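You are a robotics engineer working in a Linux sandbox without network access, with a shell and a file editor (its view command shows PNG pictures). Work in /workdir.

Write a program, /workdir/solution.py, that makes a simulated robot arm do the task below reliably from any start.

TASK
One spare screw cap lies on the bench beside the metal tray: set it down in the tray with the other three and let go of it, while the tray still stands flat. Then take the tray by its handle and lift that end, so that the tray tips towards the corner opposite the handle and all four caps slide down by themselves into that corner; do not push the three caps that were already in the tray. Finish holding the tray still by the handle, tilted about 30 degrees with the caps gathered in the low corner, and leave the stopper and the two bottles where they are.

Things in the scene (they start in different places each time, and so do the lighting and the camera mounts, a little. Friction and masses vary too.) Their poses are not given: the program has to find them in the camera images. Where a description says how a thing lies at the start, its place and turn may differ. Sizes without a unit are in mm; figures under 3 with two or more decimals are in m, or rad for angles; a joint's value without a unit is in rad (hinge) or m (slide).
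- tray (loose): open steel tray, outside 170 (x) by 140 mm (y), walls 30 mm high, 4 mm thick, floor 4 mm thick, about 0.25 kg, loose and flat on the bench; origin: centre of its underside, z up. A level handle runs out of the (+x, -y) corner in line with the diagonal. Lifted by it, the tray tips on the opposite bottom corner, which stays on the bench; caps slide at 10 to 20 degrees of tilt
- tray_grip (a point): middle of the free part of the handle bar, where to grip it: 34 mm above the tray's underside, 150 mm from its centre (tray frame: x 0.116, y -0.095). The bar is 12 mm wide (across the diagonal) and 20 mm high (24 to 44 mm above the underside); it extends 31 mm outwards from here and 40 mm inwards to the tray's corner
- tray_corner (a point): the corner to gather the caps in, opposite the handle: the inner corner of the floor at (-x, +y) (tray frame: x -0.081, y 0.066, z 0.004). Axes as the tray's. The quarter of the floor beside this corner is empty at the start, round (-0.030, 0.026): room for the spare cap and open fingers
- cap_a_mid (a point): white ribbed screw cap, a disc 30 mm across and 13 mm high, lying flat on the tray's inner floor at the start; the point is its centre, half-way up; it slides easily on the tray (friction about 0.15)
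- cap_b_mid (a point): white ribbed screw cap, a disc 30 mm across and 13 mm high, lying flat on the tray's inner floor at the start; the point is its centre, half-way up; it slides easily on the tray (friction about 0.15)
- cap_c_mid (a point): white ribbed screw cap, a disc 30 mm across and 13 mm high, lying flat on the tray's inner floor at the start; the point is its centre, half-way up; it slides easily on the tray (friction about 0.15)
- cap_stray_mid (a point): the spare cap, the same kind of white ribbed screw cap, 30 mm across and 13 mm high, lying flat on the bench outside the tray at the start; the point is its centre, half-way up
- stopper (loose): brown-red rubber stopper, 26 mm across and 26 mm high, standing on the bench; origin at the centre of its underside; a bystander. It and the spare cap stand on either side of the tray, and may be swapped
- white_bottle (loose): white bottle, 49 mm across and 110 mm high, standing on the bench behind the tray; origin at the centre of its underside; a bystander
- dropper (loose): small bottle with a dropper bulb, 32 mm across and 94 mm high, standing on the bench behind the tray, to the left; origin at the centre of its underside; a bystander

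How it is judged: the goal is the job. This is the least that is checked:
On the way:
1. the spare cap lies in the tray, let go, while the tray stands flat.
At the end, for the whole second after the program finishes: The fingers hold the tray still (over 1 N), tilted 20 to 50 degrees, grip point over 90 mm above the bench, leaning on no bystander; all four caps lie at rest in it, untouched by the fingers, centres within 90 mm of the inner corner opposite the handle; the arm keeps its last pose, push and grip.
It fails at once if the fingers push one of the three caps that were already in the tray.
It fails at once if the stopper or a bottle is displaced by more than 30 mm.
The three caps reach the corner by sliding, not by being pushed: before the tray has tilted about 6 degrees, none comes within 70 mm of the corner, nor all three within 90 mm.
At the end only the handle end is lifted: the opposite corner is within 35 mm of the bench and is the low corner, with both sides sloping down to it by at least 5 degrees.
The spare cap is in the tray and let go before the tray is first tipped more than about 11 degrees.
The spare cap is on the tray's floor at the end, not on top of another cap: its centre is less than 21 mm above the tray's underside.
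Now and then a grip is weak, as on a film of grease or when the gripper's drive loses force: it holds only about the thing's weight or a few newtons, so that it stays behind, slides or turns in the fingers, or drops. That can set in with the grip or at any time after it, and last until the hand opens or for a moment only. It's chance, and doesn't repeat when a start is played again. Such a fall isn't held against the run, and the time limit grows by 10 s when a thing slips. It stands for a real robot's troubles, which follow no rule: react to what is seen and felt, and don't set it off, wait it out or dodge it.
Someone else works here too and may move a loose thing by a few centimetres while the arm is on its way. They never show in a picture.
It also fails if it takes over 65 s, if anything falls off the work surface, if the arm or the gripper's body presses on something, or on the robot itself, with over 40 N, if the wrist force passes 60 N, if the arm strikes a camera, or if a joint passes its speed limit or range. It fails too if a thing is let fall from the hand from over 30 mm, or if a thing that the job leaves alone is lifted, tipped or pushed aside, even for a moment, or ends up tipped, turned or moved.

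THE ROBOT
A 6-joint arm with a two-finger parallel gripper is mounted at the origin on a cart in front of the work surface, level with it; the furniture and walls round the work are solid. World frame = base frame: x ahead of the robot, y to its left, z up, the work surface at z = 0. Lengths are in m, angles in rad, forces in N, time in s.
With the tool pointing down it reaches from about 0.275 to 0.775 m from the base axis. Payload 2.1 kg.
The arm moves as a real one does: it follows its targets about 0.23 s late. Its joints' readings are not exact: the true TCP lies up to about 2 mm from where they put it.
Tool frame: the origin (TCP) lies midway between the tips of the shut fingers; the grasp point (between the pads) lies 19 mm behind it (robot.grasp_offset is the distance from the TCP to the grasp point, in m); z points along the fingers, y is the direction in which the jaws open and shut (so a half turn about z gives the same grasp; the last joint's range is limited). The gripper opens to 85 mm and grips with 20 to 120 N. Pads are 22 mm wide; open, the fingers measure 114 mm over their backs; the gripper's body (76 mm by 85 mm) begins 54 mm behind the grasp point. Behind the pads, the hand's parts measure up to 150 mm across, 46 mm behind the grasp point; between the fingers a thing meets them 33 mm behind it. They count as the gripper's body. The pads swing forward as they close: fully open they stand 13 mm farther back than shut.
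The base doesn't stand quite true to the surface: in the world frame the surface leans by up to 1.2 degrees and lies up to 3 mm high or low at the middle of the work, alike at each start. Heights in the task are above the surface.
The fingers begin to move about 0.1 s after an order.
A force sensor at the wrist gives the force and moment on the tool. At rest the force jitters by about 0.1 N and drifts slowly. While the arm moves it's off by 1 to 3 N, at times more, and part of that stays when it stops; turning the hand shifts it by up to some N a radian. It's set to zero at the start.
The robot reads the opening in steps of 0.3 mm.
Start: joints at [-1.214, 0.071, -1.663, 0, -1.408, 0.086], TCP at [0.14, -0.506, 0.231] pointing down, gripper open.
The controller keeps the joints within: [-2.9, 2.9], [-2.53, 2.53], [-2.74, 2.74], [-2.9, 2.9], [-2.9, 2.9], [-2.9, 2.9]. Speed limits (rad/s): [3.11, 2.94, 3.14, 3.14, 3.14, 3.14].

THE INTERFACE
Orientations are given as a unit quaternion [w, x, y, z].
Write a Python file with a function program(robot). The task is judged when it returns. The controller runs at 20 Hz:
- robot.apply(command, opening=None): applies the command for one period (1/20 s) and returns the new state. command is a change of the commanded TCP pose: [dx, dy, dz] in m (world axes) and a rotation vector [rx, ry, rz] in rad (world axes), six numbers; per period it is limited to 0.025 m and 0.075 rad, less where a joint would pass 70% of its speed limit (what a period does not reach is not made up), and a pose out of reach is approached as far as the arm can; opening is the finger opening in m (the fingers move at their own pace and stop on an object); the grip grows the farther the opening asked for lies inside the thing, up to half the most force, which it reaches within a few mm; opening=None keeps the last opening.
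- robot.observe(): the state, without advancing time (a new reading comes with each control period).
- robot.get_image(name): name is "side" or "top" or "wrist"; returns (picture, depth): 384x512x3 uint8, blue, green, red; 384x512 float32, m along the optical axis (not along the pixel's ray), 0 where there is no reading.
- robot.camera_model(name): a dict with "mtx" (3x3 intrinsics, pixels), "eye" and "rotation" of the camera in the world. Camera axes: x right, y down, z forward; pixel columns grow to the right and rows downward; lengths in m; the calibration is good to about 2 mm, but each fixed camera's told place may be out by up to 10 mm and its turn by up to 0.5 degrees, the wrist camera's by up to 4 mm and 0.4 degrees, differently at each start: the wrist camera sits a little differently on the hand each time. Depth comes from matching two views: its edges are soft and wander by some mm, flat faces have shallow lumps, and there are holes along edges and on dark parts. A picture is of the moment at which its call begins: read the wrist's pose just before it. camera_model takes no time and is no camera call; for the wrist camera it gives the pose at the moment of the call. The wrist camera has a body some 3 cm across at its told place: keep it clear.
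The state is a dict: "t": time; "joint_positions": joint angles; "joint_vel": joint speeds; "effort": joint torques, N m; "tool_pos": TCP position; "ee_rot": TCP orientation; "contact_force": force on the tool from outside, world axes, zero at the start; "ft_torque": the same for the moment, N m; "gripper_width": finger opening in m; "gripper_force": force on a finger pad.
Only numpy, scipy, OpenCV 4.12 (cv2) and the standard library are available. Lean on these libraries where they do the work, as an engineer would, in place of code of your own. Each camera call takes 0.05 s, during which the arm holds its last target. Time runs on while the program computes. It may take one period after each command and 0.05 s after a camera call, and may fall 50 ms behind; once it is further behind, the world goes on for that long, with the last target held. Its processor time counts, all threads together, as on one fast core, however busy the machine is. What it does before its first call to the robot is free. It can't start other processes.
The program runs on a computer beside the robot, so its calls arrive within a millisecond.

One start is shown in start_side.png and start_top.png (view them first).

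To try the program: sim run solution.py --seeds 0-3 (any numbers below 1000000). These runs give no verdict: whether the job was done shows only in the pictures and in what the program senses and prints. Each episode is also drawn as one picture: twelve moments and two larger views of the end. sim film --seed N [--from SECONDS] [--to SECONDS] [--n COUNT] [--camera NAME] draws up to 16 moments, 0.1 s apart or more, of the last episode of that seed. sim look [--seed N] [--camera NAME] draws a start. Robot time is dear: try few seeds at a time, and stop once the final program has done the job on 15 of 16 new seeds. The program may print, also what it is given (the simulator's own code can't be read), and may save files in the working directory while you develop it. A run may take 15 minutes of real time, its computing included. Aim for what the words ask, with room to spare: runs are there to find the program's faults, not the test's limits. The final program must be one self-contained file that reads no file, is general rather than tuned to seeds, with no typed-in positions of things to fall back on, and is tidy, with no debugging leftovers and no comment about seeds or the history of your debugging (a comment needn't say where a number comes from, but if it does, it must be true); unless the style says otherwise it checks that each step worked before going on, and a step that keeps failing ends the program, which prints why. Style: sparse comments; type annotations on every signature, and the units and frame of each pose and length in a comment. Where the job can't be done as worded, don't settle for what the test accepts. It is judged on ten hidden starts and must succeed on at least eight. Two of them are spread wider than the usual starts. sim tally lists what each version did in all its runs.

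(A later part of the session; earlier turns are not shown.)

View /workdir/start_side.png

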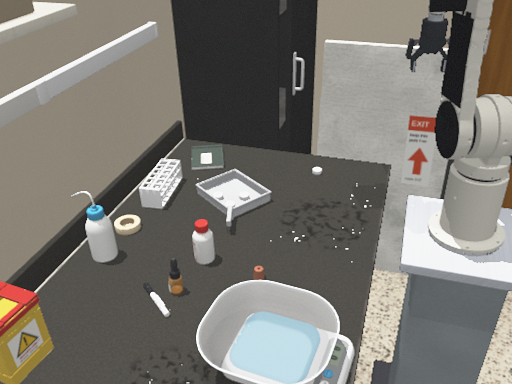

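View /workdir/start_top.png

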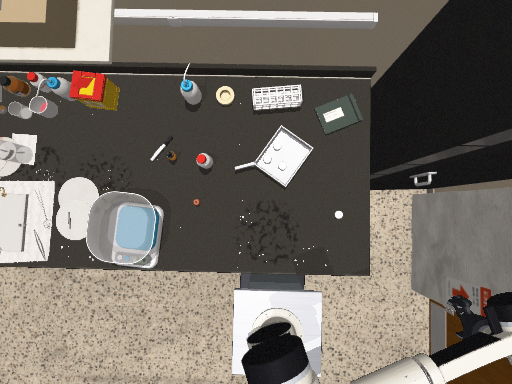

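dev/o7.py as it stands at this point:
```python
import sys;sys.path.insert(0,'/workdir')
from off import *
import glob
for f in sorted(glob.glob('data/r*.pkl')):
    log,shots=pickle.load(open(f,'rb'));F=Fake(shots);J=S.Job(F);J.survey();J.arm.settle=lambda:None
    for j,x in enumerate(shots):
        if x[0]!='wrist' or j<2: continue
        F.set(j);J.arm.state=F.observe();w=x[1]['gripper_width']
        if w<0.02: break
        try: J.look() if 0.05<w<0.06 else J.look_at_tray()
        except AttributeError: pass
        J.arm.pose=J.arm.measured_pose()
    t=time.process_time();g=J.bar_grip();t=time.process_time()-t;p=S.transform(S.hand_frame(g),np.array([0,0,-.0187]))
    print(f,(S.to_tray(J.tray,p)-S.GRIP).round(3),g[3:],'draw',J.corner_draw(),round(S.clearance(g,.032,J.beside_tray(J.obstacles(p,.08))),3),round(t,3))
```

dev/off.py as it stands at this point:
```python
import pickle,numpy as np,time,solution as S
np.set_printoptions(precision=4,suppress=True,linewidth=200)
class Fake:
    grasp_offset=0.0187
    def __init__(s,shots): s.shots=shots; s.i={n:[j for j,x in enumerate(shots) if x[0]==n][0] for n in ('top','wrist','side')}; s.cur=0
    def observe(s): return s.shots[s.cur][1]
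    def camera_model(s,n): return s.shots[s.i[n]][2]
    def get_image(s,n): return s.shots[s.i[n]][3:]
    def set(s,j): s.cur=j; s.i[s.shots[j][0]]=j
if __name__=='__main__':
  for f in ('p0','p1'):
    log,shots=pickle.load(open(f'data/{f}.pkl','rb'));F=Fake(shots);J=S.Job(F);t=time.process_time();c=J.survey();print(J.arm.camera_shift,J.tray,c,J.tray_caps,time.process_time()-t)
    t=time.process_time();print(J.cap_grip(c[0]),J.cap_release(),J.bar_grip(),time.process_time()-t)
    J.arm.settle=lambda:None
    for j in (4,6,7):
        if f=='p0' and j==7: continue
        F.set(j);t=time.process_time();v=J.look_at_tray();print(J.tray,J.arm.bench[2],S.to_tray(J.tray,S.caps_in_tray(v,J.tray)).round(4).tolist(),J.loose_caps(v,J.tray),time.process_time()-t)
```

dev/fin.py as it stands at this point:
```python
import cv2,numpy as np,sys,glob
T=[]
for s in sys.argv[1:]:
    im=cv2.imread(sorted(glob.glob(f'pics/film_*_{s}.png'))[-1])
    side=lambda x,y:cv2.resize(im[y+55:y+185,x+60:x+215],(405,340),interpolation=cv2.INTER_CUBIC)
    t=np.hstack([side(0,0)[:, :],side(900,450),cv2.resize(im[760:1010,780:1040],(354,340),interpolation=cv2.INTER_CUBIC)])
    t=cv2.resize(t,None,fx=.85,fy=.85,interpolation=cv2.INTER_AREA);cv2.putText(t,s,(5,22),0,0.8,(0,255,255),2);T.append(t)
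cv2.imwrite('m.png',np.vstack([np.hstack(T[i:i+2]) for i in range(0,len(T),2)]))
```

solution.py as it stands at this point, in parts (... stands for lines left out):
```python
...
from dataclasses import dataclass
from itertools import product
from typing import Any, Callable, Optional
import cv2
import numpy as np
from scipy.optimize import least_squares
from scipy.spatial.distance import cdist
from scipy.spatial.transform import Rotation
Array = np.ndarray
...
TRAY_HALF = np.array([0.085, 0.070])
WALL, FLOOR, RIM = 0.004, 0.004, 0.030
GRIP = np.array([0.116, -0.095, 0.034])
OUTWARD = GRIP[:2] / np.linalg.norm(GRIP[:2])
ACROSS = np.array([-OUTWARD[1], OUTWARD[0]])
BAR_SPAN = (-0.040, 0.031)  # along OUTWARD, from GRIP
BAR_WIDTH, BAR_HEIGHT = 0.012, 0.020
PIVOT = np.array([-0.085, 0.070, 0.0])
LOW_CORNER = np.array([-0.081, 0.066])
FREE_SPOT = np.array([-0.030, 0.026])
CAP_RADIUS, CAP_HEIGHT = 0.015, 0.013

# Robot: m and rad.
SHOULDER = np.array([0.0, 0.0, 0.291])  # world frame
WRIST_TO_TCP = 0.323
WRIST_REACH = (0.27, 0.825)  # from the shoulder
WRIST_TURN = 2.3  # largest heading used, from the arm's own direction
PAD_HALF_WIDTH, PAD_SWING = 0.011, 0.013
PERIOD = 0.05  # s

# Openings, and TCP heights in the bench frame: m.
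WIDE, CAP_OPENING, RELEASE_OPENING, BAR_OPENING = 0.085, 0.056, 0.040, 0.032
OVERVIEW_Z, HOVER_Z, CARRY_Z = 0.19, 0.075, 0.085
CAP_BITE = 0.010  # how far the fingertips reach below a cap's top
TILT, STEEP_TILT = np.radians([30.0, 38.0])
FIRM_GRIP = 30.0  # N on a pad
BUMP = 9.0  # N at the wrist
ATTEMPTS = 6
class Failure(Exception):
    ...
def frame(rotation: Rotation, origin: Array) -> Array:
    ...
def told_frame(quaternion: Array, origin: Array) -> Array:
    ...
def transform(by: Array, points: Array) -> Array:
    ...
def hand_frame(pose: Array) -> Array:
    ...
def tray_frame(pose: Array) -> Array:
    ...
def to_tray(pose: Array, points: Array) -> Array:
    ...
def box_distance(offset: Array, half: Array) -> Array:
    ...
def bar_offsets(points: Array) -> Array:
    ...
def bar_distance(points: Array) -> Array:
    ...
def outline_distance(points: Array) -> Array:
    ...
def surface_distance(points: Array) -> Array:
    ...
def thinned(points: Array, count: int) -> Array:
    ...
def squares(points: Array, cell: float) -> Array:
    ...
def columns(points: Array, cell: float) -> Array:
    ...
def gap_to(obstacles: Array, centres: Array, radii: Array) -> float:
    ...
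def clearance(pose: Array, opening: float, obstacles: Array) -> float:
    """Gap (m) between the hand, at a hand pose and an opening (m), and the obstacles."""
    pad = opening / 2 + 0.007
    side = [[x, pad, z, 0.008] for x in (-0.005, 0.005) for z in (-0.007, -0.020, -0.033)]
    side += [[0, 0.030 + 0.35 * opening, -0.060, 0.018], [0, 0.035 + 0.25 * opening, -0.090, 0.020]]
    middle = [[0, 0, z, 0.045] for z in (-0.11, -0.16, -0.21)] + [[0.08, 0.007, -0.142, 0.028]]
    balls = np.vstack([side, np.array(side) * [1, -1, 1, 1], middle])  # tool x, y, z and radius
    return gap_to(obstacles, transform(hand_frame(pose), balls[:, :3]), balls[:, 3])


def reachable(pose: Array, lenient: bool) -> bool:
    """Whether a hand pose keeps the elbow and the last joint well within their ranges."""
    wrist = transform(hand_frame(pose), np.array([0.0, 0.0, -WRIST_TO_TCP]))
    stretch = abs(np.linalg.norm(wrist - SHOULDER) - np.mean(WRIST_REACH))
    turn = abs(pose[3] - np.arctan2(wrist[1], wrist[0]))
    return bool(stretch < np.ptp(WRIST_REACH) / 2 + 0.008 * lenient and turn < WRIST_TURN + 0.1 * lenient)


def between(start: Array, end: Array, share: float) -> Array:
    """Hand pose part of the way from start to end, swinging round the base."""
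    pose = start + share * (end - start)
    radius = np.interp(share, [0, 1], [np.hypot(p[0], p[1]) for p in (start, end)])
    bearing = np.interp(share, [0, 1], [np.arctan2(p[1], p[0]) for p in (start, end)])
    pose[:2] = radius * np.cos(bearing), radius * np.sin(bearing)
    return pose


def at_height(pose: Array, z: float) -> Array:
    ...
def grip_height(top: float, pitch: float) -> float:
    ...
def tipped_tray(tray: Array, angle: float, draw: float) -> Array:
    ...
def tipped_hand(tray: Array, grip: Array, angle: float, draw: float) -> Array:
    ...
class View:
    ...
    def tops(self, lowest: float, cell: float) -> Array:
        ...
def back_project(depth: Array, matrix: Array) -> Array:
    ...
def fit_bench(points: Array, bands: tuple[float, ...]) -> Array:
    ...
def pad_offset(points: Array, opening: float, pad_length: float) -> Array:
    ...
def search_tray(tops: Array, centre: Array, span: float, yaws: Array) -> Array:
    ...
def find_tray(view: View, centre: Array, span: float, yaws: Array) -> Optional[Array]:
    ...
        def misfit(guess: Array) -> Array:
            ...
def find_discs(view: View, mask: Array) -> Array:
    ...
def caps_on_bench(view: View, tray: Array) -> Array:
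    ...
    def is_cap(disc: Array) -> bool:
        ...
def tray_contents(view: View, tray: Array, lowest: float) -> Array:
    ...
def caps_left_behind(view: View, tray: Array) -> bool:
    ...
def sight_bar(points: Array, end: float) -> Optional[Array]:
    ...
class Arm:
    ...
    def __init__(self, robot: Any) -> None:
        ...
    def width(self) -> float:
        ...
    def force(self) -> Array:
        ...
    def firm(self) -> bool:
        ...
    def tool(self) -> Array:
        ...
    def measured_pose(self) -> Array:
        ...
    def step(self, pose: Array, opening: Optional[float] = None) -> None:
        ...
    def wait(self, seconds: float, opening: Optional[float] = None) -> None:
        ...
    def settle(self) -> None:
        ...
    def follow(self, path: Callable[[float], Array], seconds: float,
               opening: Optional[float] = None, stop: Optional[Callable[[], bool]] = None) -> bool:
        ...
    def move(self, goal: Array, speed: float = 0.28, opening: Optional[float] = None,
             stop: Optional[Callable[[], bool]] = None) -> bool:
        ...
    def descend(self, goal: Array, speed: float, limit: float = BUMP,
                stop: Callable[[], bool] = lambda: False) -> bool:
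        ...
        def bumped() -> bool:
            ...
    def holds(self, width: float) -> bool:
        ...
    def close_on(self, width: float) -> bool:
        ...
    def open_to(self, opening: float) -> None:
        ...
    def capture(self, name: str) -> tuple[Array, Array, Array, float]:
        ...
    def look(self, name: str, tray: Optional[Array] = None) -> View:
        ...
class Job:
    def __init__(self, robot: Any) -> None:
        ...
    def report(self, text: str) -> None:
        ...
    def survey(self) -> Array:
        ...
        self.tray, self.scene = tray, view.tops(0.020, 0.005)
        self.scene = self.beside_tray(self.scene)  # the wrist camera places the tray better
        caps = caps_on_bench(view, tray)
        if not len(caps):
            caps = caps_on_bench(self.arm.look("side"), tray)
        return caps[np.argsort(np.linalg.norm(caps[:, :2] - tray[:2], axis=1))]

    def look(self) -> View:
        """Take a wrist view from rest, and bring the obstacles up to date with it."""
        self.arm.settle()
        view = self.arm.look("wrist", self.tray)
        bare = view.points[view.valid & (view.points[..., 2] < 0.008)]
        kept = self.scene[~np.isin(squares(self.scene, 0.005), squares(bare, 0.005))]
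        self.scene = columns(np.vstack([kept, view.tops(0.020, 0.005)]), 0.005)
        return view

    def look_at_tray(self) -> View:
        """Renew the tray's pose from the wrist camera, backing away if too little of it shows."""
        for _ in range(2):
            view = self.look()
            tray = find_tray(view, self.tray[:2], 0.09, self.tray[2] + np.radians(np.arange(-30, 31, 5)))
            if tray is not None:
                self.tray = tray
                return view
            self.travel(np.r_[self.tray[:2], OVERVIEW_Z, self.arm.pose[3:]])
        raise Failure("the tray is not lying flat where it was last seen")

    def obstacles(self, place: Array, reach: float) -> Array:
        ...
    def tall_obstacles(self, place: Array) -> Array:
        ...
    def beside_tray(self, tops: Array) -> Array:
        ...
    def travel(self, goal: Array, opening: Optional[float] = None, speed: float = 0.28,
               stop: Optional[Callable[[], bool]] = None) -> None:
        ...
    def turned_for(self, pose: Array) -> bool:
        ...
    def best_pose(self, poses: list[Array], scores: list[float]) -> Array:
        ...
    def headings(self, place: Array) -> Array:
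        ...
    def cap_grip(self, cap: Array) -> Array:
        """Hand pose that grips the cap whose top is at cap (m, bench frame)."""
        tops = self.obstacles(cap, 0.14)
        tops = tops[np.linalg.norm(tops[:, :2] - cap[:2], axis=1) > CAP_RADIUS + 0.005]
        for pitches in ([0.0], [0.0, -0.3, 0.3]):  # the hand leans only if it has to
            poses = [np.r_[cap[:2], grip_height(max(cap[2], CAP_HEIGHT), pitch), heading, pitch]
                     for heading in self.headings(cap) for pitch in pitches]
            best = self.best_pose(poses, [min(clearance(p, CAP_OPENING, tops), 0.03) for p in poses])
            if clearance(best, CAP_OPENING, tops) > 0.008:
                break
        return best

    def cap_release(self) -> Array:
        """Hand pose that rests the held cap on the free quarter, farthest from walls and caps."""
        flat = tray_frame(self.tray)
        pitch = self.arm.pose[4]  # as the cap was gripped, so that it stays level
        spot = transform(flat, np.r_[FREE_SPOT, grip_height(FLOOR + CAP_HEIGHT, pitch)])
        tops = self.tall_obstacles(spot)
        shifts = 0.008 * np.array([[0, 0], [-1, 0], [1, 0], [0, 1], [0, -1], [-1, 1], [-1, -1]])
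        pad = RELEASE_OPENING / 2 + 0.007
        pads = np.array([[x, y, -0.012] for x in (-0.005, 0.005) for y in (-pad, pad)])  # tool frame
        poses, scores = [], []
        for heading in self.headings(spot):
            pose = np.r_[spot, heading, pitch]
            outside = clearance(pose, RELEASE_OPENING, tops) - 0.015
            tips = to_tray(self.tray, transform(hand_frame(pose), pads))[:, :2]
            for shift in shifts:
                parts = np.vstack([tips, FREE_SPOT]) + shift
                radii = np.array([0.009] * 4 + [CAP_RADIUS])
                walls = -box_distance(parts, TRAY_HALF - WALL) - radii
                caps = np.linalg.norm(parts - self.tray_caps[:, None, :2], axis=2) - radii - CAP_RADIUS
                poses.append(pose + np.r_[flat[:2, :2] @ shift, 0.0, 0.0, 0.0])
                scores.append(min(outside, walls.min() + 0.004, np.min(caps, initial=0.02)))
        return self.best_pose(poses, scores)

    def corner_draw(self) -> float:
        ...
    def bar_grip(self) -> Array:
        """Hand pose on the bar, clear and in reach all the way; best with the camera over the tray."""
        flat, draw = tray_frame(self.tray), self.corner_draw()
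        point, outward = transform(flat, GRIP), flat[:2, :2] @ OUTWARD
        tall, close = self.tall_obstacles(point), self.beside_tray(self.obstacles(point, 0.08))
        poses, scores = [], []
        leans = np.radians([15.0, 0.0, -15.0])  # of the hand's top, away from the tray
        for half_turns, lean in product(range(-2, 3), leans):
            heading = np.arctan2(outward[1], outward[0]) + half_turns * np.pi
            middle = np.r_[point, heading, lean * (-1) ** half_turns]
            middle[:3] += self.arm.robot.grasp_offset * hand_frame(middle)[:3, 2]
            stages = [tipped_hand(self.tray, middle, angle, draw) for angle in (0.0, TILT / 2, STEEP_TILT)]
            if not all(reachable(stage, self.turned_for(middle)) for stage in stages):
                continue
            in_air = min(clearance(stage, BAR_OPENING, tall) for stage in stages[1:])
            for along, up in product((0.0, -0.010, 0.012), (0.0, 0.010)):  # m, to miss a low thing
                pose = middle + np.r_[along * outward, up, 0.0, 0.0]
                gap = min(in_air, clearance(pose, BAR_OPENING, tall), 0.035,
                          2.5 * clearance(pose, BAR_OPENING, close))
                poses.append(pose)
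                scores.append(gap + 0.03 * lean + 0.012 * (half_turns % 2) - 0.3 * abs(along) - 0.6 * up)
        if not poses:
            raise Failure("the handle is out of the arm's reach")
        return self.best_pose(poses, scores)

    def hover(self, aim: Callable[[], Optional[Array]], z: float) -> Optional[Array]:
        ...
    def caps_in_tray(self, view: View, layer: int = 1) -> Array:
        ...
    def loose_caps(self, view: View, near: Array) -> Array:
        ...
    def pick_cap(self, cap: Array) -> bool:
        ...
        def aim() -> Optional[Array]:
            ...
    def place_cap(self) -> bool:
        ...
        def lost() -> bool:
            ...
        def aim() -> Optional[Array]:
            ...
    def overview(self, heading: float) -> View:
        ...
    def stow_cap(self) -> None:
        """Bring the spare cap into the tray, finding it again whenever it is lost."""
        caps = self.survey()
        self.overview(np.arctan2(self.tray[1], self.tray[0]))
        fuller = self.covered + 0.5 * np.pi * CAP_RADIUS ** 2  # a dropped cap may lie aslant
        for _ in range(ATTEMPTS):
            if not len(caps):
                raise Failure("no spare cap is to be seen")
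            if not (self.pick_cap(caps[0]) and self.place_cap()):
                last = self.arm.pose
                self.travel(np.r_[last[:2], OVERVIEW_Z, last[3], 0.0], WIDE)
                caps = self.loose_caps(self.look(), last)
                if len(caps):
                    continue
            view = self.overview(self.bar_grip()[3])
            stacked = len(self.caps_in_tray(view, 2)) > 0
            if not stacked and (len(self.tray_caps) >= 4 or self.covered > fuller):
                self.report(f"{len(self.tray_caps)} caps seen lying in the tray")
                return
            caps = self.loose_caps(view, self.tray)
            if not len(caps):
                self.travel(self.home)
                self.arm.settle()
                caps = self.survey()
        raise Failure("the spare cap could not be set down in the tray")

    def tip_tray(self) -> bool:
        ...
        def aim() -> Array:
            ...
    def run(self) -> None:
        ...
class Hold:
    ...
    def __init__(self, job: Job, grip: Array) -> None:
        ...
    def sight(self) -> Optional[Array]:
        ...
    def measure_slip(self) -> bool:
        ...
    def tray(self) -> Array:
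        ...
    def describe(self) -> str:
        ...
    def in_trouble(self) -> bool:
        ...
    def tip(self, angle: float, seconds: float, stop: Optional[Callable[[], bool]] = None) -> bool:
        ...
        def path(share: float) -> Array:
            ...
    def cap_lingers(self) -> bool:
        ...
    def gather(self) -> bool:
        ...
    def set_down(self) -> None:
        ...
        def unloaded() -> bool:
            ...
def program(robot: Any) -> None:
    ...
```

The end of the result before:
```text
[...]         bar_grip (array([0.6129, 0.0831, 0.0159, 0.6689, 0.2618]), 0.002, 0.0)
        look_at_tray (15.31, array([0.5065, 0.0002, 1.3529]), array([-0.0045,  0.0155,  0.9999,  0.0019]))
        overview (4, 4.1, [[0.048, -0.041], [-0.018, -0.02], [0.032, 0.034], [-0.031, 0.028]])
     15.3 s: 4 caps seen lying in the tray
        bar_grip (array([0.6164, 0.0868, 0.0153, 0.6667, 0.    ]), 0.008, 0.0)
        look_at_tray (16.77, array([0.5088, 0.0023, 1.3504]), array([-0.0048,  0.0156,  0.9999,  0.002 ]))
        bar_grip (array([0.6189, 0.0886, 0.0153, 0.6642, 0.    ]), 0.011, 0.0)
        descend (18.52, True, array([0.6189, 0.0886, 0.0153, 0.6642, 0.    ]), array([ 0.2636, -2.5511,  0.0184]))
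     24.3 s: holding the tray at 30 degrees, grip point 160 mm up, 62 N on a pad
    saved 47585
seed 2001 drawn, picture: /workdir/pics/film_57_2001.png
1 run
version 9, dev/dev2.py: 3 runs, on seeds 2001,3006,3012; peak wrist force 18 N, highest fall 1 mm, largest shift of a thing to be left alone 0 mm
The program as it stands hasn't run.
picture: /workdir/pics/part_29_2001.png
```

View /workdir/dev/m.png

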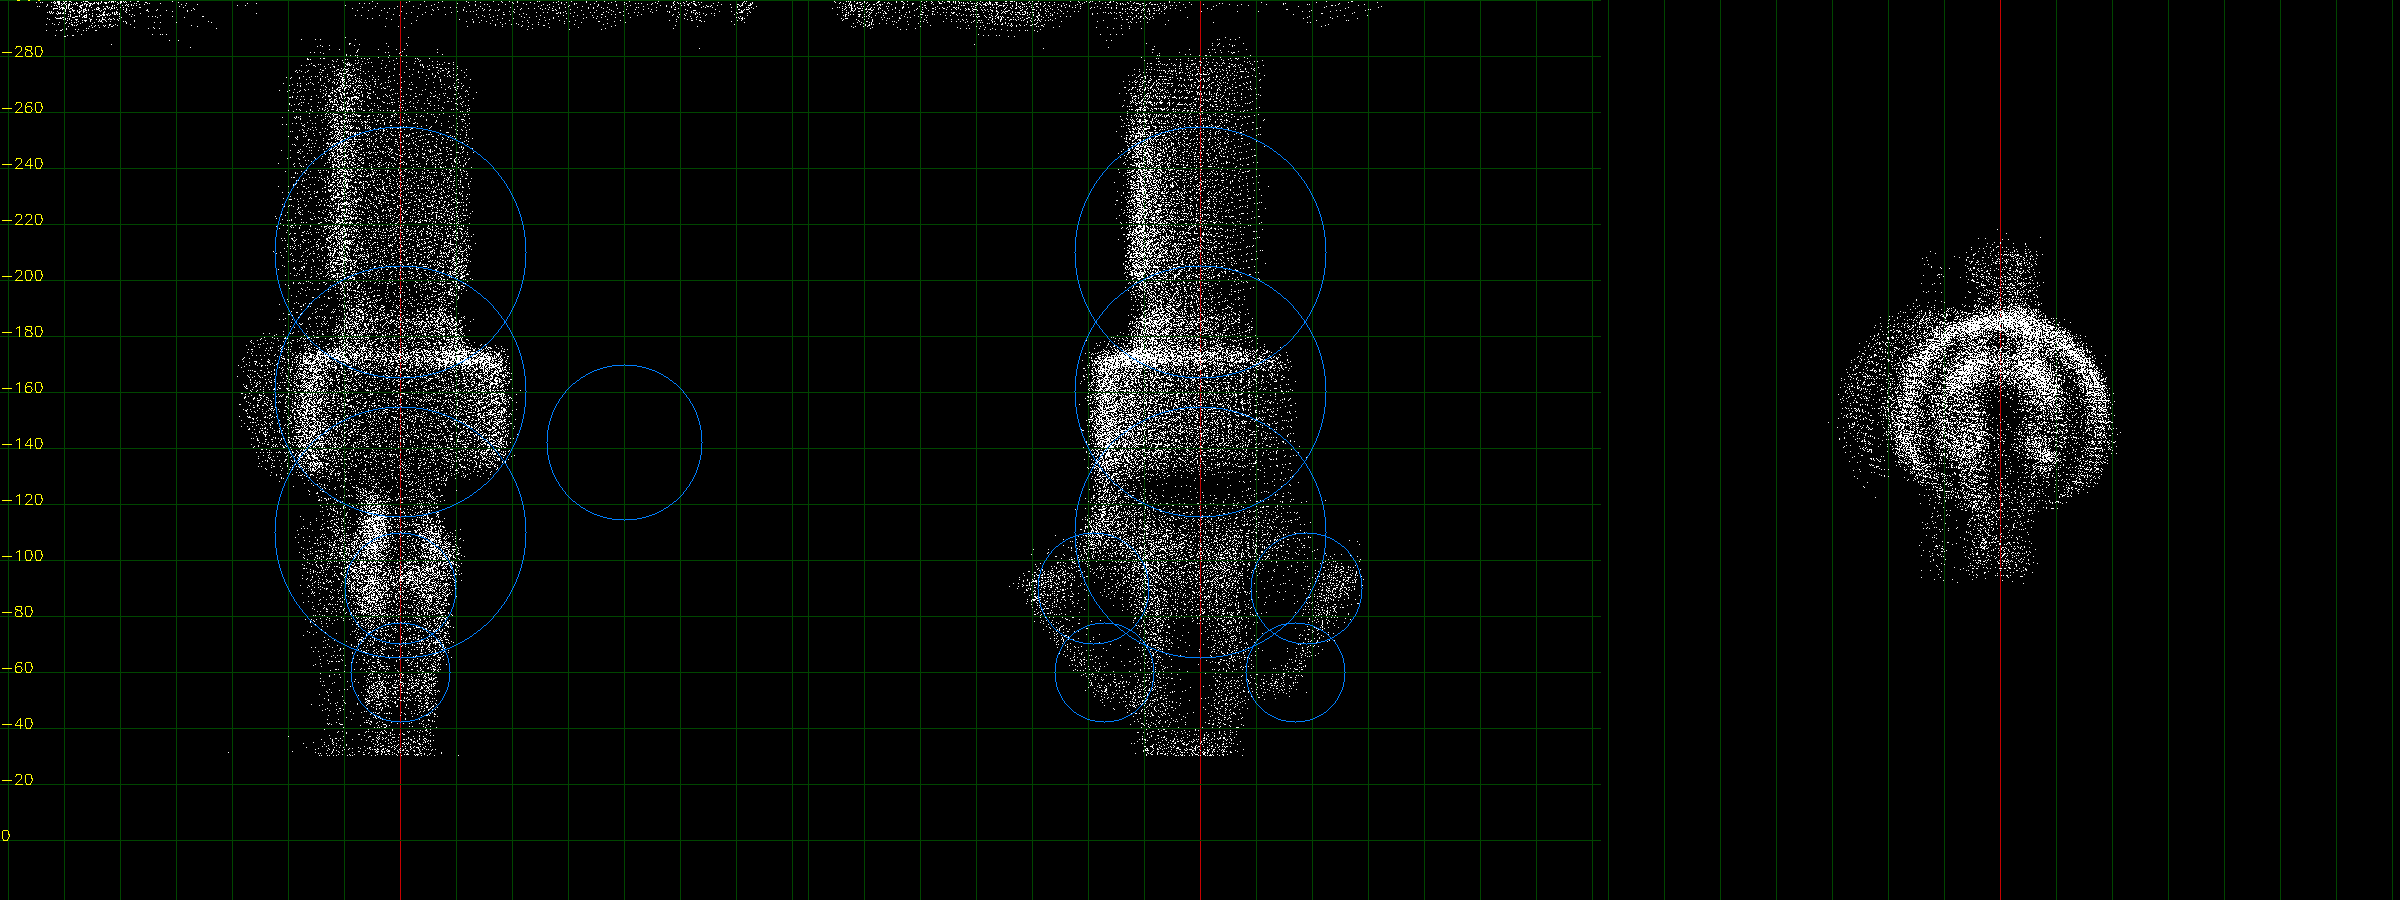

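```bash
cd /workdir; python3 - <<'E'
s=open('solution.py').read()
def rep(a,b):
    global s
    assert s.count(a)==1,a
    s=s.replace(a,b)
def cut(a,b,new):
    global s
    i=s.index(a);j=s.index(b,i);s=s[:i]+new+s[j:]
rep("WRIST_TO_TCP = 0.323","UPPER_ARM, FOREARM, WRIST_TO_TCP = 0.346, 0.508, 0.323")
rep("[0, 0.030 + 0.35 * opening, -0.060, 0.018], [0, 0.035 + 0.25 * opening, -0.090, 0.020]","[0, 0.033 + 0.32 * opening, -0.060, 0.018], [0, 0.042 + 0.18 * opening, -0.090, 0.020]")
cut("def reachable","def between",'''def merit(gap: float) -> float:
    """Score (m) of a gap (m) round the hand: a small one outweighs every other preference."""
    return min(gap, 0.03) + 4.0 * min(gap - 0.015, 0.0)


def reachable(pose: Array, lenient: bool) -> bool:
    """Whether a hand pose keeps the elbow and last joint in range, and the wrist bent."""
    tool = hand_frame(pose)
    wrist = transform(tool, np.array([0.0, 0.0, -WRIST_TO_TCP])) - SHOULDER
    reach, bearing = np.linalg.norm(wrist), np.arctan2(wrist[1], wrist[0])
    if not WRIST_REACH[0] - 0.008 * lenient < reach < WRIST_REACH[1] + 0.008 * lenient:
        return False
    dip = np.arccos((reach ** 2 + FOREARM ** 2 - UPPER_ARM ** 2) / (2 * reach * FOREARM))
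    forearm = Rotation.from_euler("ZY", [bearing, dip - np.arcsin(wrist[2] / reach)]).apply([1, 0, 0])
    bend = np.arccos(np.clip(forearm @ tool[:3, 2], -1.0, 1.0))
    return bool(abs(pose[3] - bearing) < WRIST_TURN + 0.1 * lenient and bend > 0.4 - 0.05 * lenient)


''')
rep("[min(clearance(p, CAP_OPENING, tops), 0.03) for p in poses]","[merit(clearance(p, CAP_OPENING, tops)) for p in poses]")
rep("if clearance(best, CAP_OPENING, tops) > 0.008:","if clearance(best, CAP_OPENING, tops) > 0.012:")
rep("outside = clearance(pose, RELEASE_OPENING, tops) - 0.015","outside = merit(clearance(pose, RELEASE_OPENING, tops)) - 0.01")
cut("        leans = np.radians","        if not poses:",'''        leans = np.radians([30.0, 15.0, 0.0, -15.0, -30.0])  # of the hand's top, away from the tray
        for half_turns, lean in product(range(-2, 3), leans):
            heading = np.arctan2(outward[1], outward[0]) + half_turns * np.pi
            middle = np.r_[point, heading, lean * (-1) ** half_turns]
            middle[:3] += self.arm.robot.grasp_offset * hand_frame(middle)[:3, 2]
            stages = [tipped_hand(self.tray, middle, angle, draw)
                      for angle in (0.0, TILT / 5, TILT / 2, STEEP_TILT)]
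            if not all(reachable(stage, self.turned_for(middle)) for stage in stages):
                continue
            liking = 0.012 * (half_turns % 2) - 0.03 * abs(lean - leans[1])
            for along, up in product((0.0, -0.010, 0.012), (0.0, 0.010)):  # m, from the bar's middle
                shift = np.r_[along * outward, up, 0.0, 0.0]
                gaps = [clearance(stage + shift, BAR_OPENING, tall) for stage in stages]
                gaps.append(2.0 * clearance(middle + shift, BAR_OPENING, close))
                poses.append(middle + shift)
                scores.append(merit(min(gaps)) + liking - 0.3 * abs(along) - 0.6 * up)
''')
rep('''            if close:
''','''            if close:
                if clearance(goal, self.arm.width, self.tall_obstacles(goal)) < -0.01:
                    raise Failure("there is no room for the hand")
''')
cut("    def look(self) -> View:","    def look_at_tray",'''    def note_obstacles(self, view: View) -> None:
        bare = view.points[view.valid & (view.points[..., 2] < 0.008)]
        kept = self.scene[~np.isin(squares(self.scene, 0.005), squares(bare, 0.005))]
        self.scene = columns(np.vstack([kept, view.tops(0.020, 0.005)]), 0.005)

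    def look(self) -> View:
        """Take a wrist view from rest, and bring the obstacles up to date with it."""
        self.arm.settle()
        view = self.arm.look("wrist", self.tray)
        self.note_obstacles(view)
        return view

''')
rep('''        self.overview(np.arctan2(self.tray[1], self.tray[0]))
''','''        rough_tray, rough_scene = self.tray, self.scene
        view = self.overview(np.arctan2(self.tray[1], self.tray[0]))
        top_error = np.r_[rough_tray[:2] - self.tray[:2], 0.0]  # m, bench frame
        if np.linalg.norm(top_error) < 0.025:
            self.scene = rough_scene - top_error
            self.note_obstacles(view)
''')
open('solution.py','w').write(s)
E
python3 -m pyflakes solution.py; cd dev; OMP_NUM_THREADS=1 python3 o7.py; python3 - <<'E'
import sys;sys.path.insert(0,'/workdir')
from off import *
log,shots=pickle.load(open('data/r47585.pkl','rb'));J=S.Job(Fake(shots));bad=0;n=0
for x in np.arange(.36,.72,.05):
  for y in (-.2,0,.25):
    for yaw in np.arange(0,6.28,.4):
        J.tray=np.array([x,y,yaw]);n+=1;r=np.hypot(*S.transform(S.tray_frame(J.tray),S.GRIP)[:2])
        try: J.bar_grip()
        except S.Failure: bad+=1;print('no grip',J.tray,round(r,3))
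print(bad,n)
E
```

```text
data/r44819.pkl [0. 0. 0.] [ 1.5127 -0.2618] draw 0.0 1.0 0.035
data/r44936.pkl [-0.  0.  0.] [ 1.7196 -0.2618] draw 0.0 1.0 0.024
data/r45027.pkl [0. 0. 0.] [-1.0759 -0.2618] draw 0.0 1.0 0.022
data/r45041.pkl [-0. -0.  0.] [-0.9576 -0.2618] draw 0.0 1.0 0.028
data/r45165.pkl [-0.  0.  0.] [ 1.7637 -0.2618] draw 0.0 1.0 0.041
data/r45178.pkl [-0.  0.  0.] [-0.9784 -0.2618] draw 0.0 1.0 0.02
data/r45768.pkl [0. 0. 0.] [-1.1877 -0.2618] draw 0.0 1.0 0.041
data/r45823.pkl [0. 0. 0.] [-2.0566 -0.2618] draw 0.0 0.051 0.046
data/r46277.pkl [ 0. -0.  0.] [ 0.7774 -0.2618] draw 0.0 1.0 0.015
data/r46459.pkl [-0. -0.  0.] [ 1.249  -0.2618] draw 0.0 1.0 0.023
data/r46586.pkl [0. 0. 0.] [-0.9778  0.2618] draw 0.0 1.0 0.03
data/r46983.pkl [ 0. -0.  0.] [ 1.9783 -0.2618] draw 0.0 1.0 0.048
data/r47192.pkl [-0.008  0.006  0.   ] [-0.843   0.2618] draw 0.0 0.011 0.025
data/r47215.pkl [0. 0. 0.] [-1.1795  0.    ] draw 0.0 0.025 0.035
data/r47285.pkl [-0.008  0.006  0.   ] [-0.6952  0.2618] draw 0.0 1.0 0.032
data/r47315.pkl [-0.  0.  0.] [0.5845 0.2618] draw 0.0 1.0 0.025
data/r47528.pkl [0. 0. 0.] [-1.0805 -0.2618] draw 0.0 1.0 0.019
data/r47584.pkl [-0.  0.  0.] [ 1.1619 -0.2618] draw 0.0 1.0 0.037
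data/r47585.pkl [-0.008  0.006  0.   ] [ 0.6642 -0.2618] draw 0.0 0.016 0.029
data/r47753.pkl [ 0. -0.  0.] [ 0.3536 -0.2618] draw 0.0 1.0 0.017
data/r48189.pkl [ 0. -0.  0.] [0.6269 0.    ] draw 0.0 0.038 0.03
data/r48290.pkl [-0. -0.  0.] [0.1022 0.2618] draw 0.0 1.0 0.018
no grip [ 0.66 -0.2   0.4 ] 0.84
no grip [0.66 0.25 0.8 ] 0.852
no grip [0.66 0.25 1.2 ] 0.854
no grip [ 0.71 -0.2   0.4 ] 0.888
no grip [0.71 0.   0.4 ] 0.855
no grip [0.71 0.   0.8 ] 0.859
no grip [0.71 0.25 0.8 ] 0.9
no grip [0.71 0.25 1.2 ] 0.901
8 384
```

```bash
cd /workdir; sim run solution.py --seeds 2001,3012 | grep -v drawn; sim tally | tail -1; sim run solution.py --seeds 4000-4007 | grep -v drawn; sim tally | tail -1; sed -i "s#'m.png'#'dev/m.png'#" dev/fin.py; python3 dev/fin.py 2001 3012 $(seq 4000 4007)
```

View /workdir/dev/m.png

```text
seed 2001: ran (25.57 s, 0.27 s of it while the program computed)
  peaks (forces smoothed over 0.04 s; joint_speed as a share of its limit): {'wrist_N': 17.62, 'joint_speed': 0.33}
  printed:
     15.3 s: 4 caps seen lying in the tray
     24.3 s: holding the tray at 30 degrees, grip point 160 mm up, 62 N on a pad
seed 3012: ran (27.22 s, 0.22 s of it while the program computed)
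  peaks (forces smoothed over 0.04 s; joint_speed as a share of its limit): {'wrist_N': 16.51, 'joint_speed': 0.41}
  printed:
     17.0 s: 4 caps seen lying in the tray
     25.9 s: holding the tray at 30 degrees, grip point 160 mm up, 62 N on a pad
2 run
version 10, solution.py as it stands: 2 runs, on seeds 2001,3012; peak wrist force 18 N, highest fall 0 mm, largest shift of a thing to be left alone 0 mm
seed 4000: ran (27.87 s, 0.27 s of it while the program computed)
  peaks (forces smoothed over 0.04 s; joint_speed as a share of its limit): {'wrist_N': 18.31, 'joint_speed': 0.42}; upsets: ['cap_stray was moved 28 mm at 4.1 s']
  printed:
     17.5 s: 4 caps seen lying in the tray
     26.6 s: holding the tray at 30 degrees, grip point 160 mm up, 62 N on a pad
seed 4001: ran (27.95 s, 0.25 s of it while the program computed)
  peaks (forces smoothed over 0.04 s; joint_speed as a share of its limit): {'wrist_N': 18.41, 'joint_speed': 0.37}
  printed:
     17.7 s: 4 caps seen lying in the tray
     26.6 s: holding the tray at 30 degrees, grip point 160 mm up, 62 N on a pad
seed 4002: ran (29.92 s, 0.33 s of it while the program computed)
  peaks (forces smoothed over 0.04 s; joint_speed as a share of its limit): {'wrist_N': 11.34, 'joint_speed': 0.42}; upsets: ['cap_stray was moved 17 mm at 3.9 s']
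  printed:
     19.7 s: 4 caps seen lying in the tray
     28.6 s: holding the tray at 30 degrees, grip point 160 mm up, 62 N on a pad
seed 4003: ran (25.72 s, 0.23 s of it while the program computed)
  peaks (forces smoothed over 0.04 s; joint_speed as a share of its limit): {'wrist_N': 19.43, 'joint_speed': 0.39}
  printed:
     15.6 s: 4 caps seen lying in the tray
     24.4 s: holding the tray at 30 degrees, grip point 159 mm up, 61 N on a pad
seed 4004: ran (27.17 s, 0.23 s of it while the program computed)
  peaks (forces smoothed over 0.04 s; joint_speed as a share of its limit): {'wrist_N': 13.16, 'joint_speed': 0.47}; upsets: ['cap_stray was moved 32 mm at 1.6 s']
  printed:
     16.9 s: 4 caps seen lying in the tray
     25.9 s: holding the tray at 30 degrees, grip point 160 mm up, 62 N on a pad
seed 4005: ran (29.16 s, 0.26 s of it while the program computed)
  peaks (forces smoothed over 0.04 s; joint_speed as a share of its limit): {'wrist_N': 15.75, 'joint_speed': 0.37}
  printed:
     16.2 s: 4 caps seen lying in the tray
     27.9 s: holding the tray at 30 degrees, grip point 160 mm up, 61 N on a pad
seed 4006: ran (26.42 s, 0.12 s of it while the program computed)
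  peaks (forces smoothed over 0.04 s; joint_speed as a share of its limit): {'wrist_N': 17.86, 'joint_speed': 0.4}
  printed:
     16.2 s: 4 caps seen lying in the tray
     25.1 s: holding the tray at 30 degrees, grip point 160 mm up, 62 N on a pad
seed 4007: ran (27.01 s, 0.16 s of it while the program computed)
  peaks (forces smoothed over 0.04 s; joint_speed as a share of its limit): {'wrist_N': 15.72, 'joint_speed': 0.42}; upsets: ['cap_stray was moved 26 mm at 1.6 s']
  printed:
     16.8 s: 4 caps seen lying in the tray
     25.7 s: holding the tray at 30 degrees, grip point 160 mm up, 62 N on a pad
8 run
version 10, solution.py as it stands: 10 runs, on seeds 2001,3012,4000-4007; peak wrist force 19 N, highest fall 1 mm, largest shift of a thing to be left alone 0 mm
```

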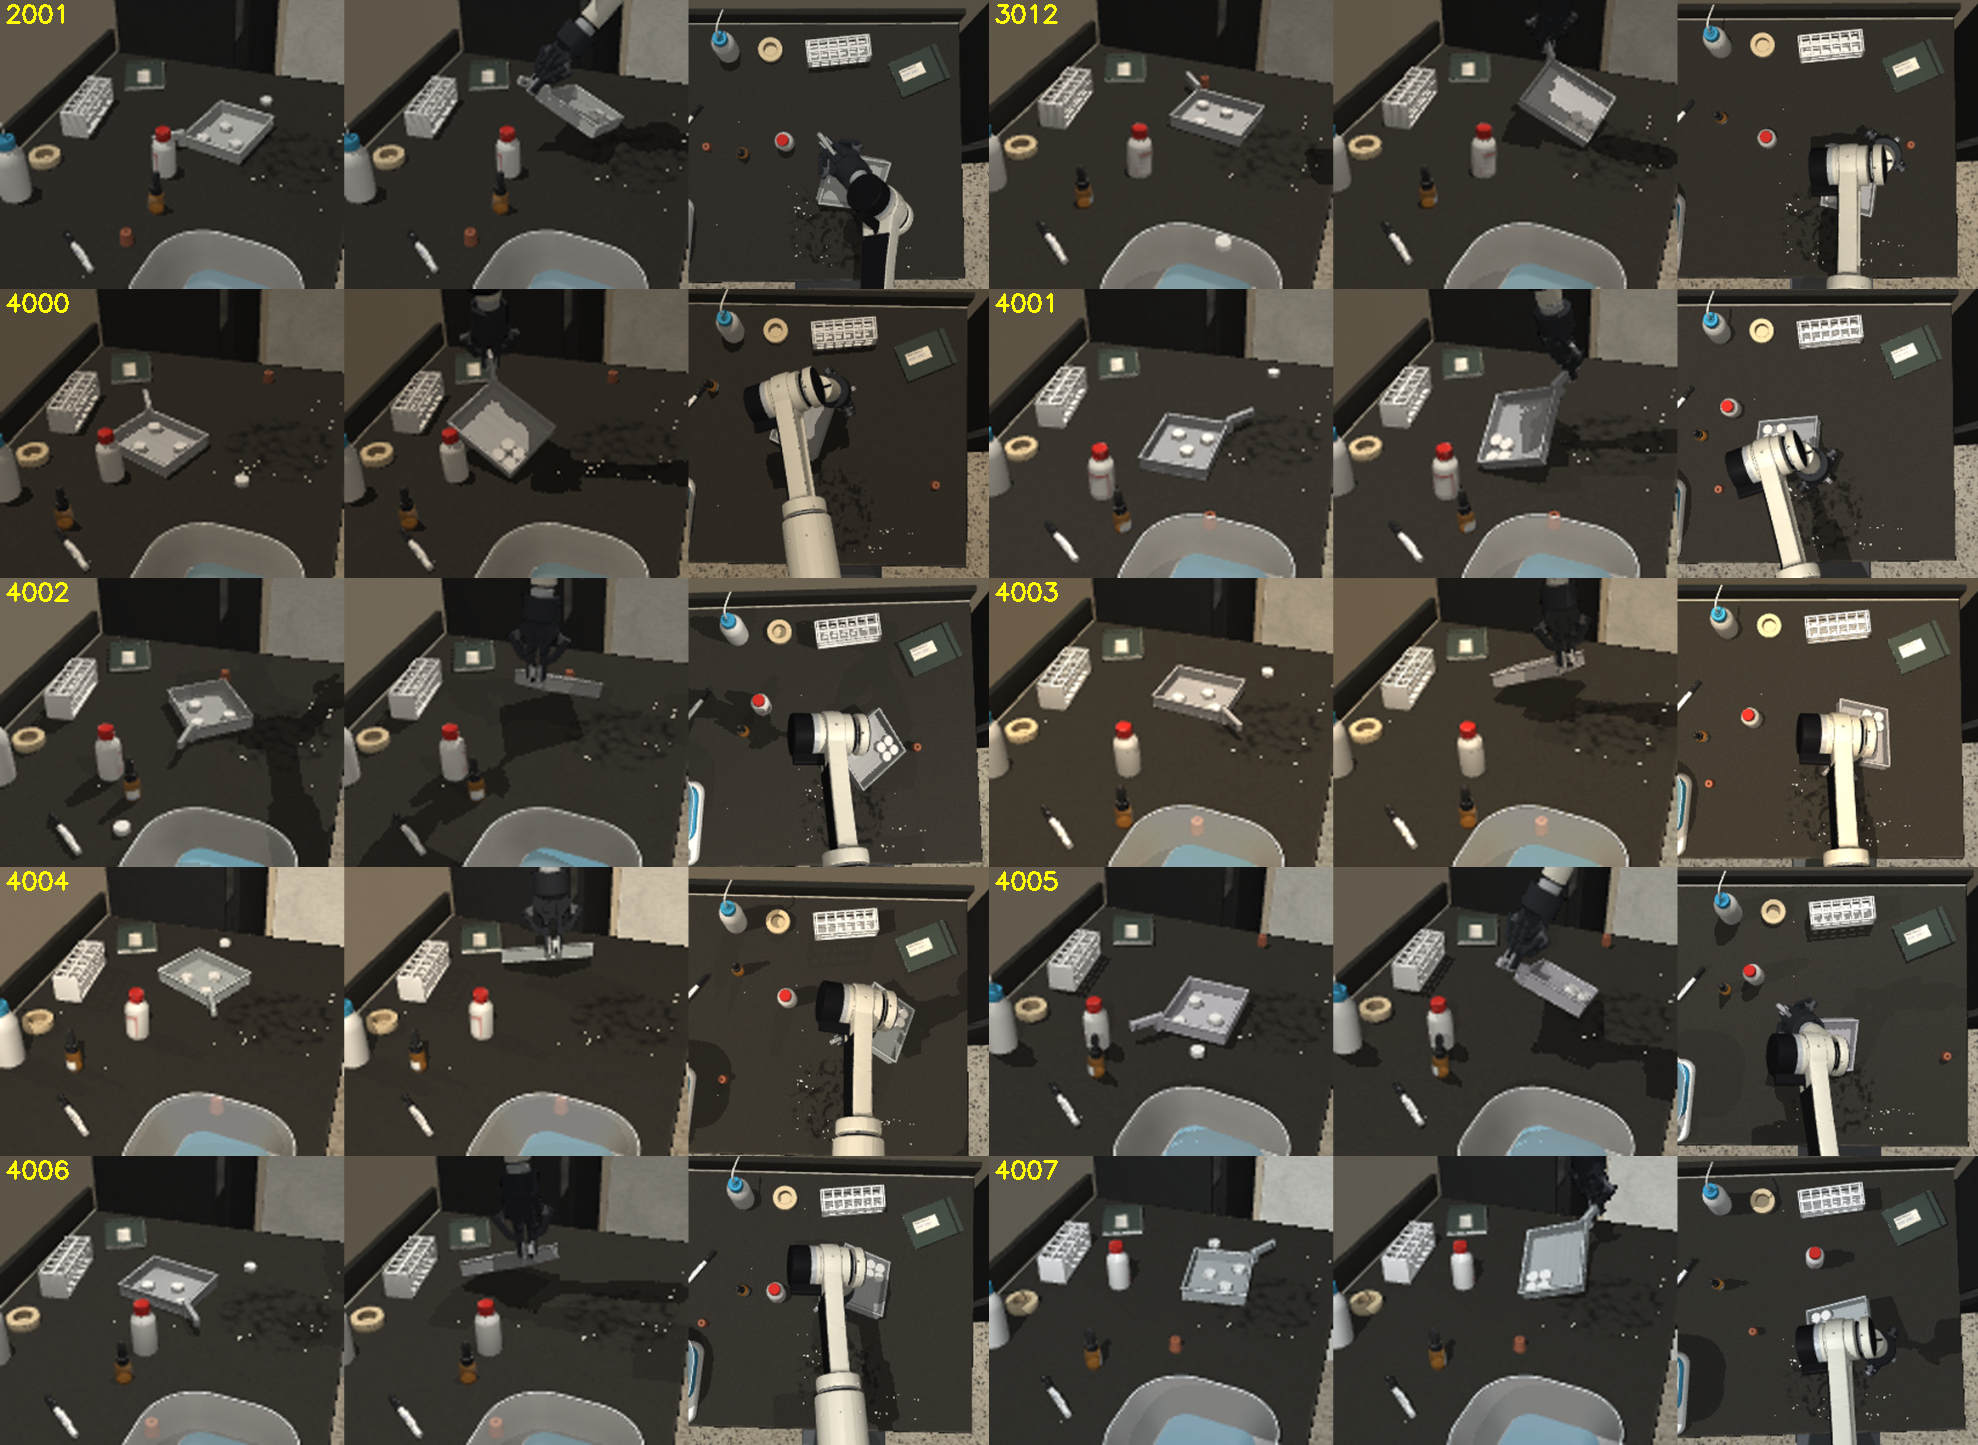

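```bash
cd /workdir; sim run solution.py --seeds 4008-4015 | grep -v drawn; sim tally | tail -1; python3 dev/fin.py $(seq 4008 4015); python3 - <<'E'
import ast
t=ast.parse(open('solution.py').read())
print([f.name for f in ast.walk(t) if isinstance(f,ast.FunctionDef) and (f.returns is None or any(a.annotation is None and a.arg!='self' for a in f.args.args))])
E
grep -niE "seed|open\(|debug" solution.py; rm -rf __pycache__
```

View /workdir/dev/m.png

```text
seed 4008: ran (26.22 s, 0.17 s of it while the program computed)
  peaks (forces smoothed over 0.04 s; joint_speed as a share of its limit): {'wrist_N': 16.96, 'joint_speed': 0.42}; upsets: ['cap_stray was moved 23 mm at 3.6 s']
  printed:
     16.1 s: 4 caps seen lying in the tray
     24.9 s: holding the tray at 30 degrees, grip point 160 mm up, 61 N on a pad
seed 4009: ran (27.67 s, 0.27 s of it while the program computed)
  peaks (forces smoothed over 0.04 s; joint_speed as a share of its limit): {'wrist_N': 17.05, 'joint_speed': 0.41}
  printed:
     17.3 s: 4 caps seen lying in the tray
     26.4 s: holding the tray at 30 degrees, grip point 160 mm up, 62 N on a pad
seed 4010: ran (25.67 s, 0.12 s of it while the program computed)
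  peaks (forces smoothed over 0.04 s; joint_speed as a share of its limit): {'wrist_N': 17.61, 'joint_speed': 0.48}; upsets: ['cap_stray was moved 19 mm at 1.6 s']
  printed:
     15.5 s: 4 caps seen lying in the tray
     24.4 s: holding the tray at 30 degrees, grip point 160 mm up, 62 N on a pad
seed 4011: ran (26.38 s, 0.08 s of it while the program computed)
  peaks (forces smoothed over 0.04 s; joint_speed as a share of its limit): {'wrist_N': 15.18, 'joint_speed': 0.43}; upsets: ['cap_stray was moved 21 mm at 3.7 s']
  printed:
     16.2 s: 4 caps seen lying in the tray
     25.1 s: holding the tray at 30 degrees, grip point 160 mm up, 62 N on a pad
seed 4012: ran (26.96 s, 0.21 s of it while the program computed)
  peaks (forces smoothed over 0.04 s; joint_speed as a share of its limit): {'wrist_N': 13.41, 'joint_speed': 0.42}
  printed:
     16.7 s: 4 caps seen lying in the tray
     25.7 s: holding the tray at 30 degrees, grip point 160 mm up, 62 N on a pad
seed 4013: ran (26.21 s, 0.21 s of it while the program computed)
  peaks (forces smoothed over 0.04 s; joint_speed as a share of its limit): {'wrist_N': 14.44, 'joint_speed': 0.52}
  printed:
     15.9 s: 4 caps seen lying in the tray
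     24.9 s: holding the tray at 30 degrees, grip point 159 mm up, 62 N on a pad
seed 4014: ran (27.17 s, 0.23 s of it while the program computed)
  peaks (forces smoothed over 0.04 s; joint_speed as a share of its limit): {'wrist_N': 17.71, 'joint_speed': 0.42}; upsets: ['cap_stray was moved 34 mm at 3.4 s']
  printed:
     16.9 s: 4 caps seen lying in the tray
     25.9 s: holding the tray at 30 degrees, grip point 160 mm up, 62 N on a pad
seed 4015: ran (26.48 s, 0.23 s of it while the program computed)
  peaks (forces smoothed over 0.04 s; joint_speed as a share of its limit): {'wrist_N': 15.82, 'joint_speed': 0.41}
  printed:
     16.2 s: 4 caps seen lying in the tray
     25.2 s: holding the tray at 30 degrees, grip point 160 mm up, 62 N on a pad
8 run
version 10, solution.py as it stands: 18 runs, on seeds 2001,3012,4000-4015; peak wrist force 19 N, highest fall 1 mm, largest shift of a thing to be left alone 0 mm
[]
```

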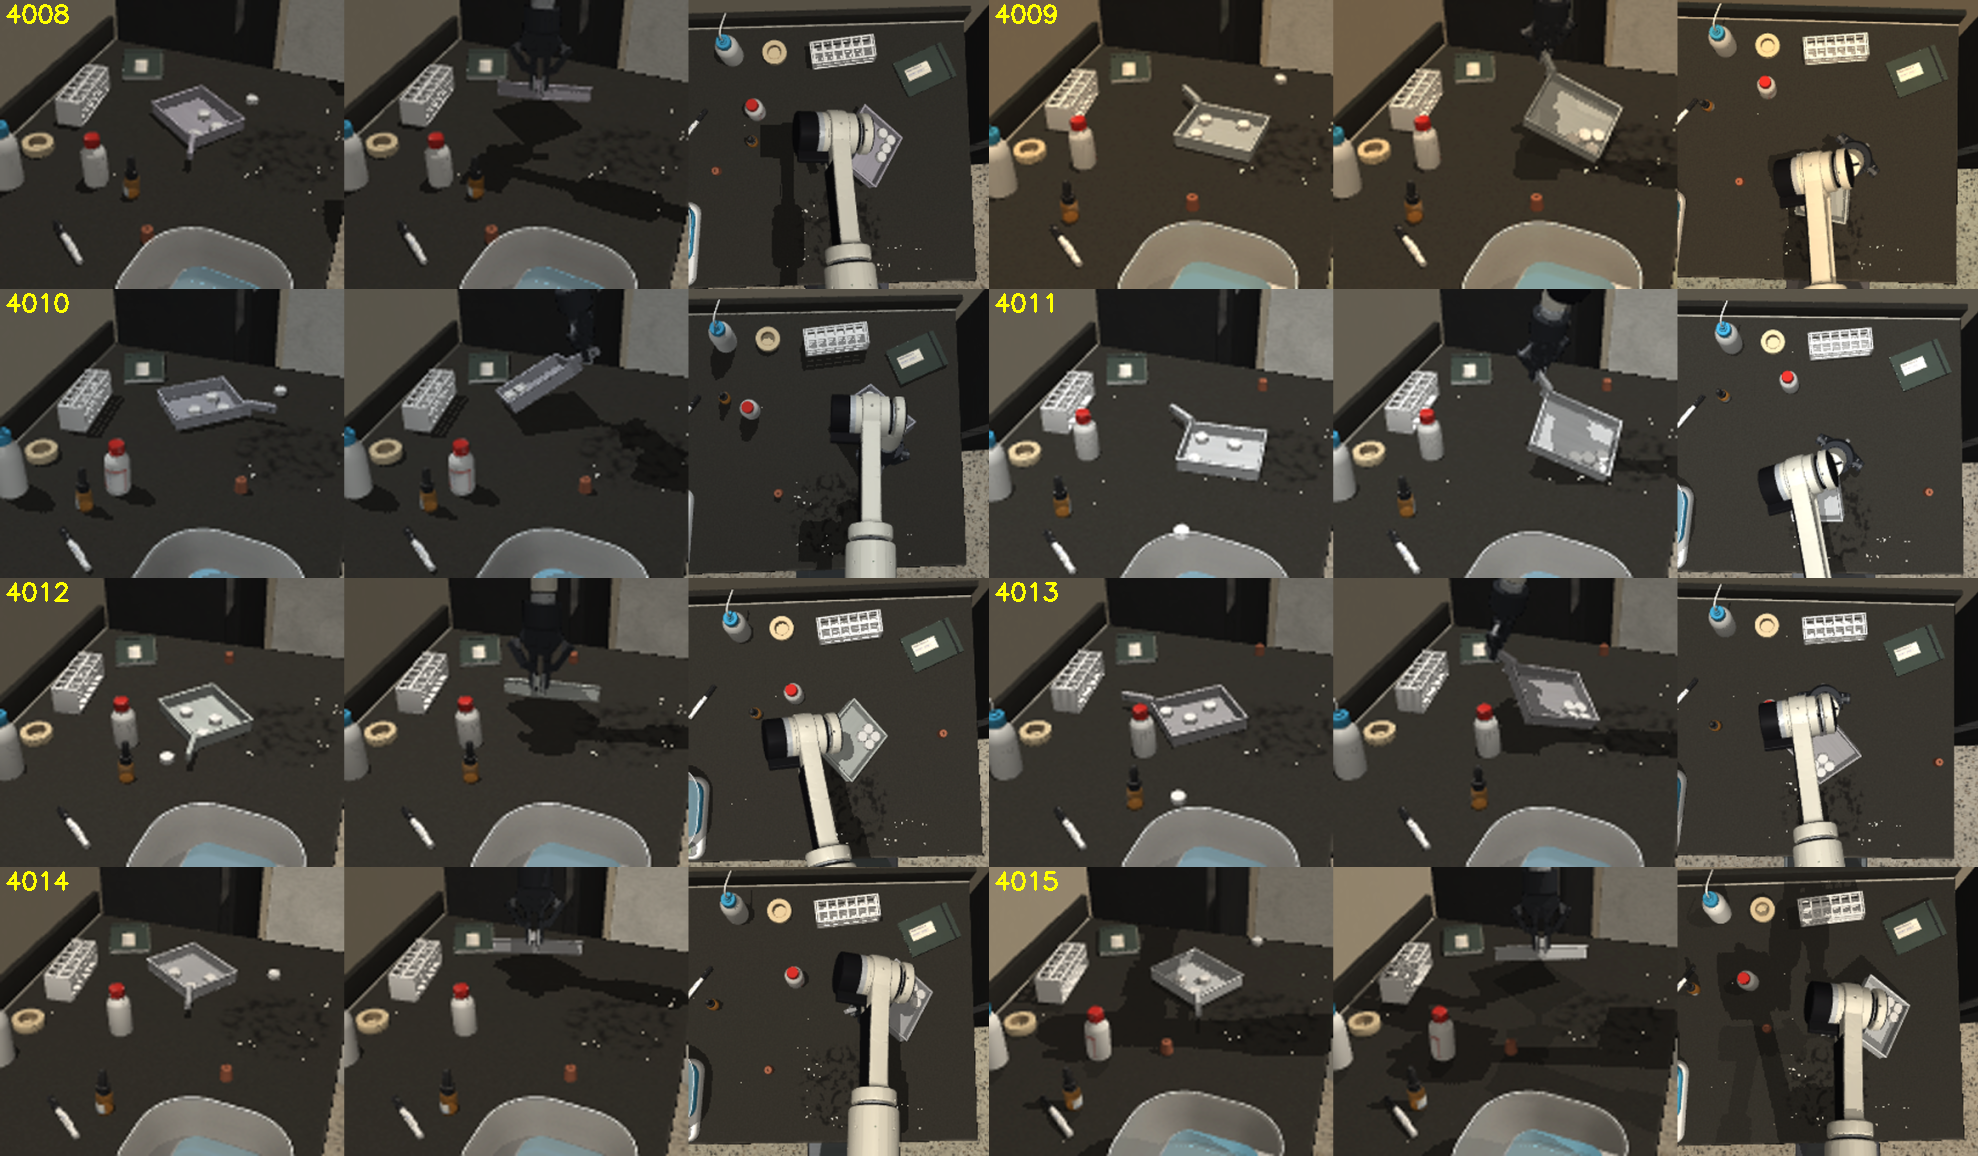

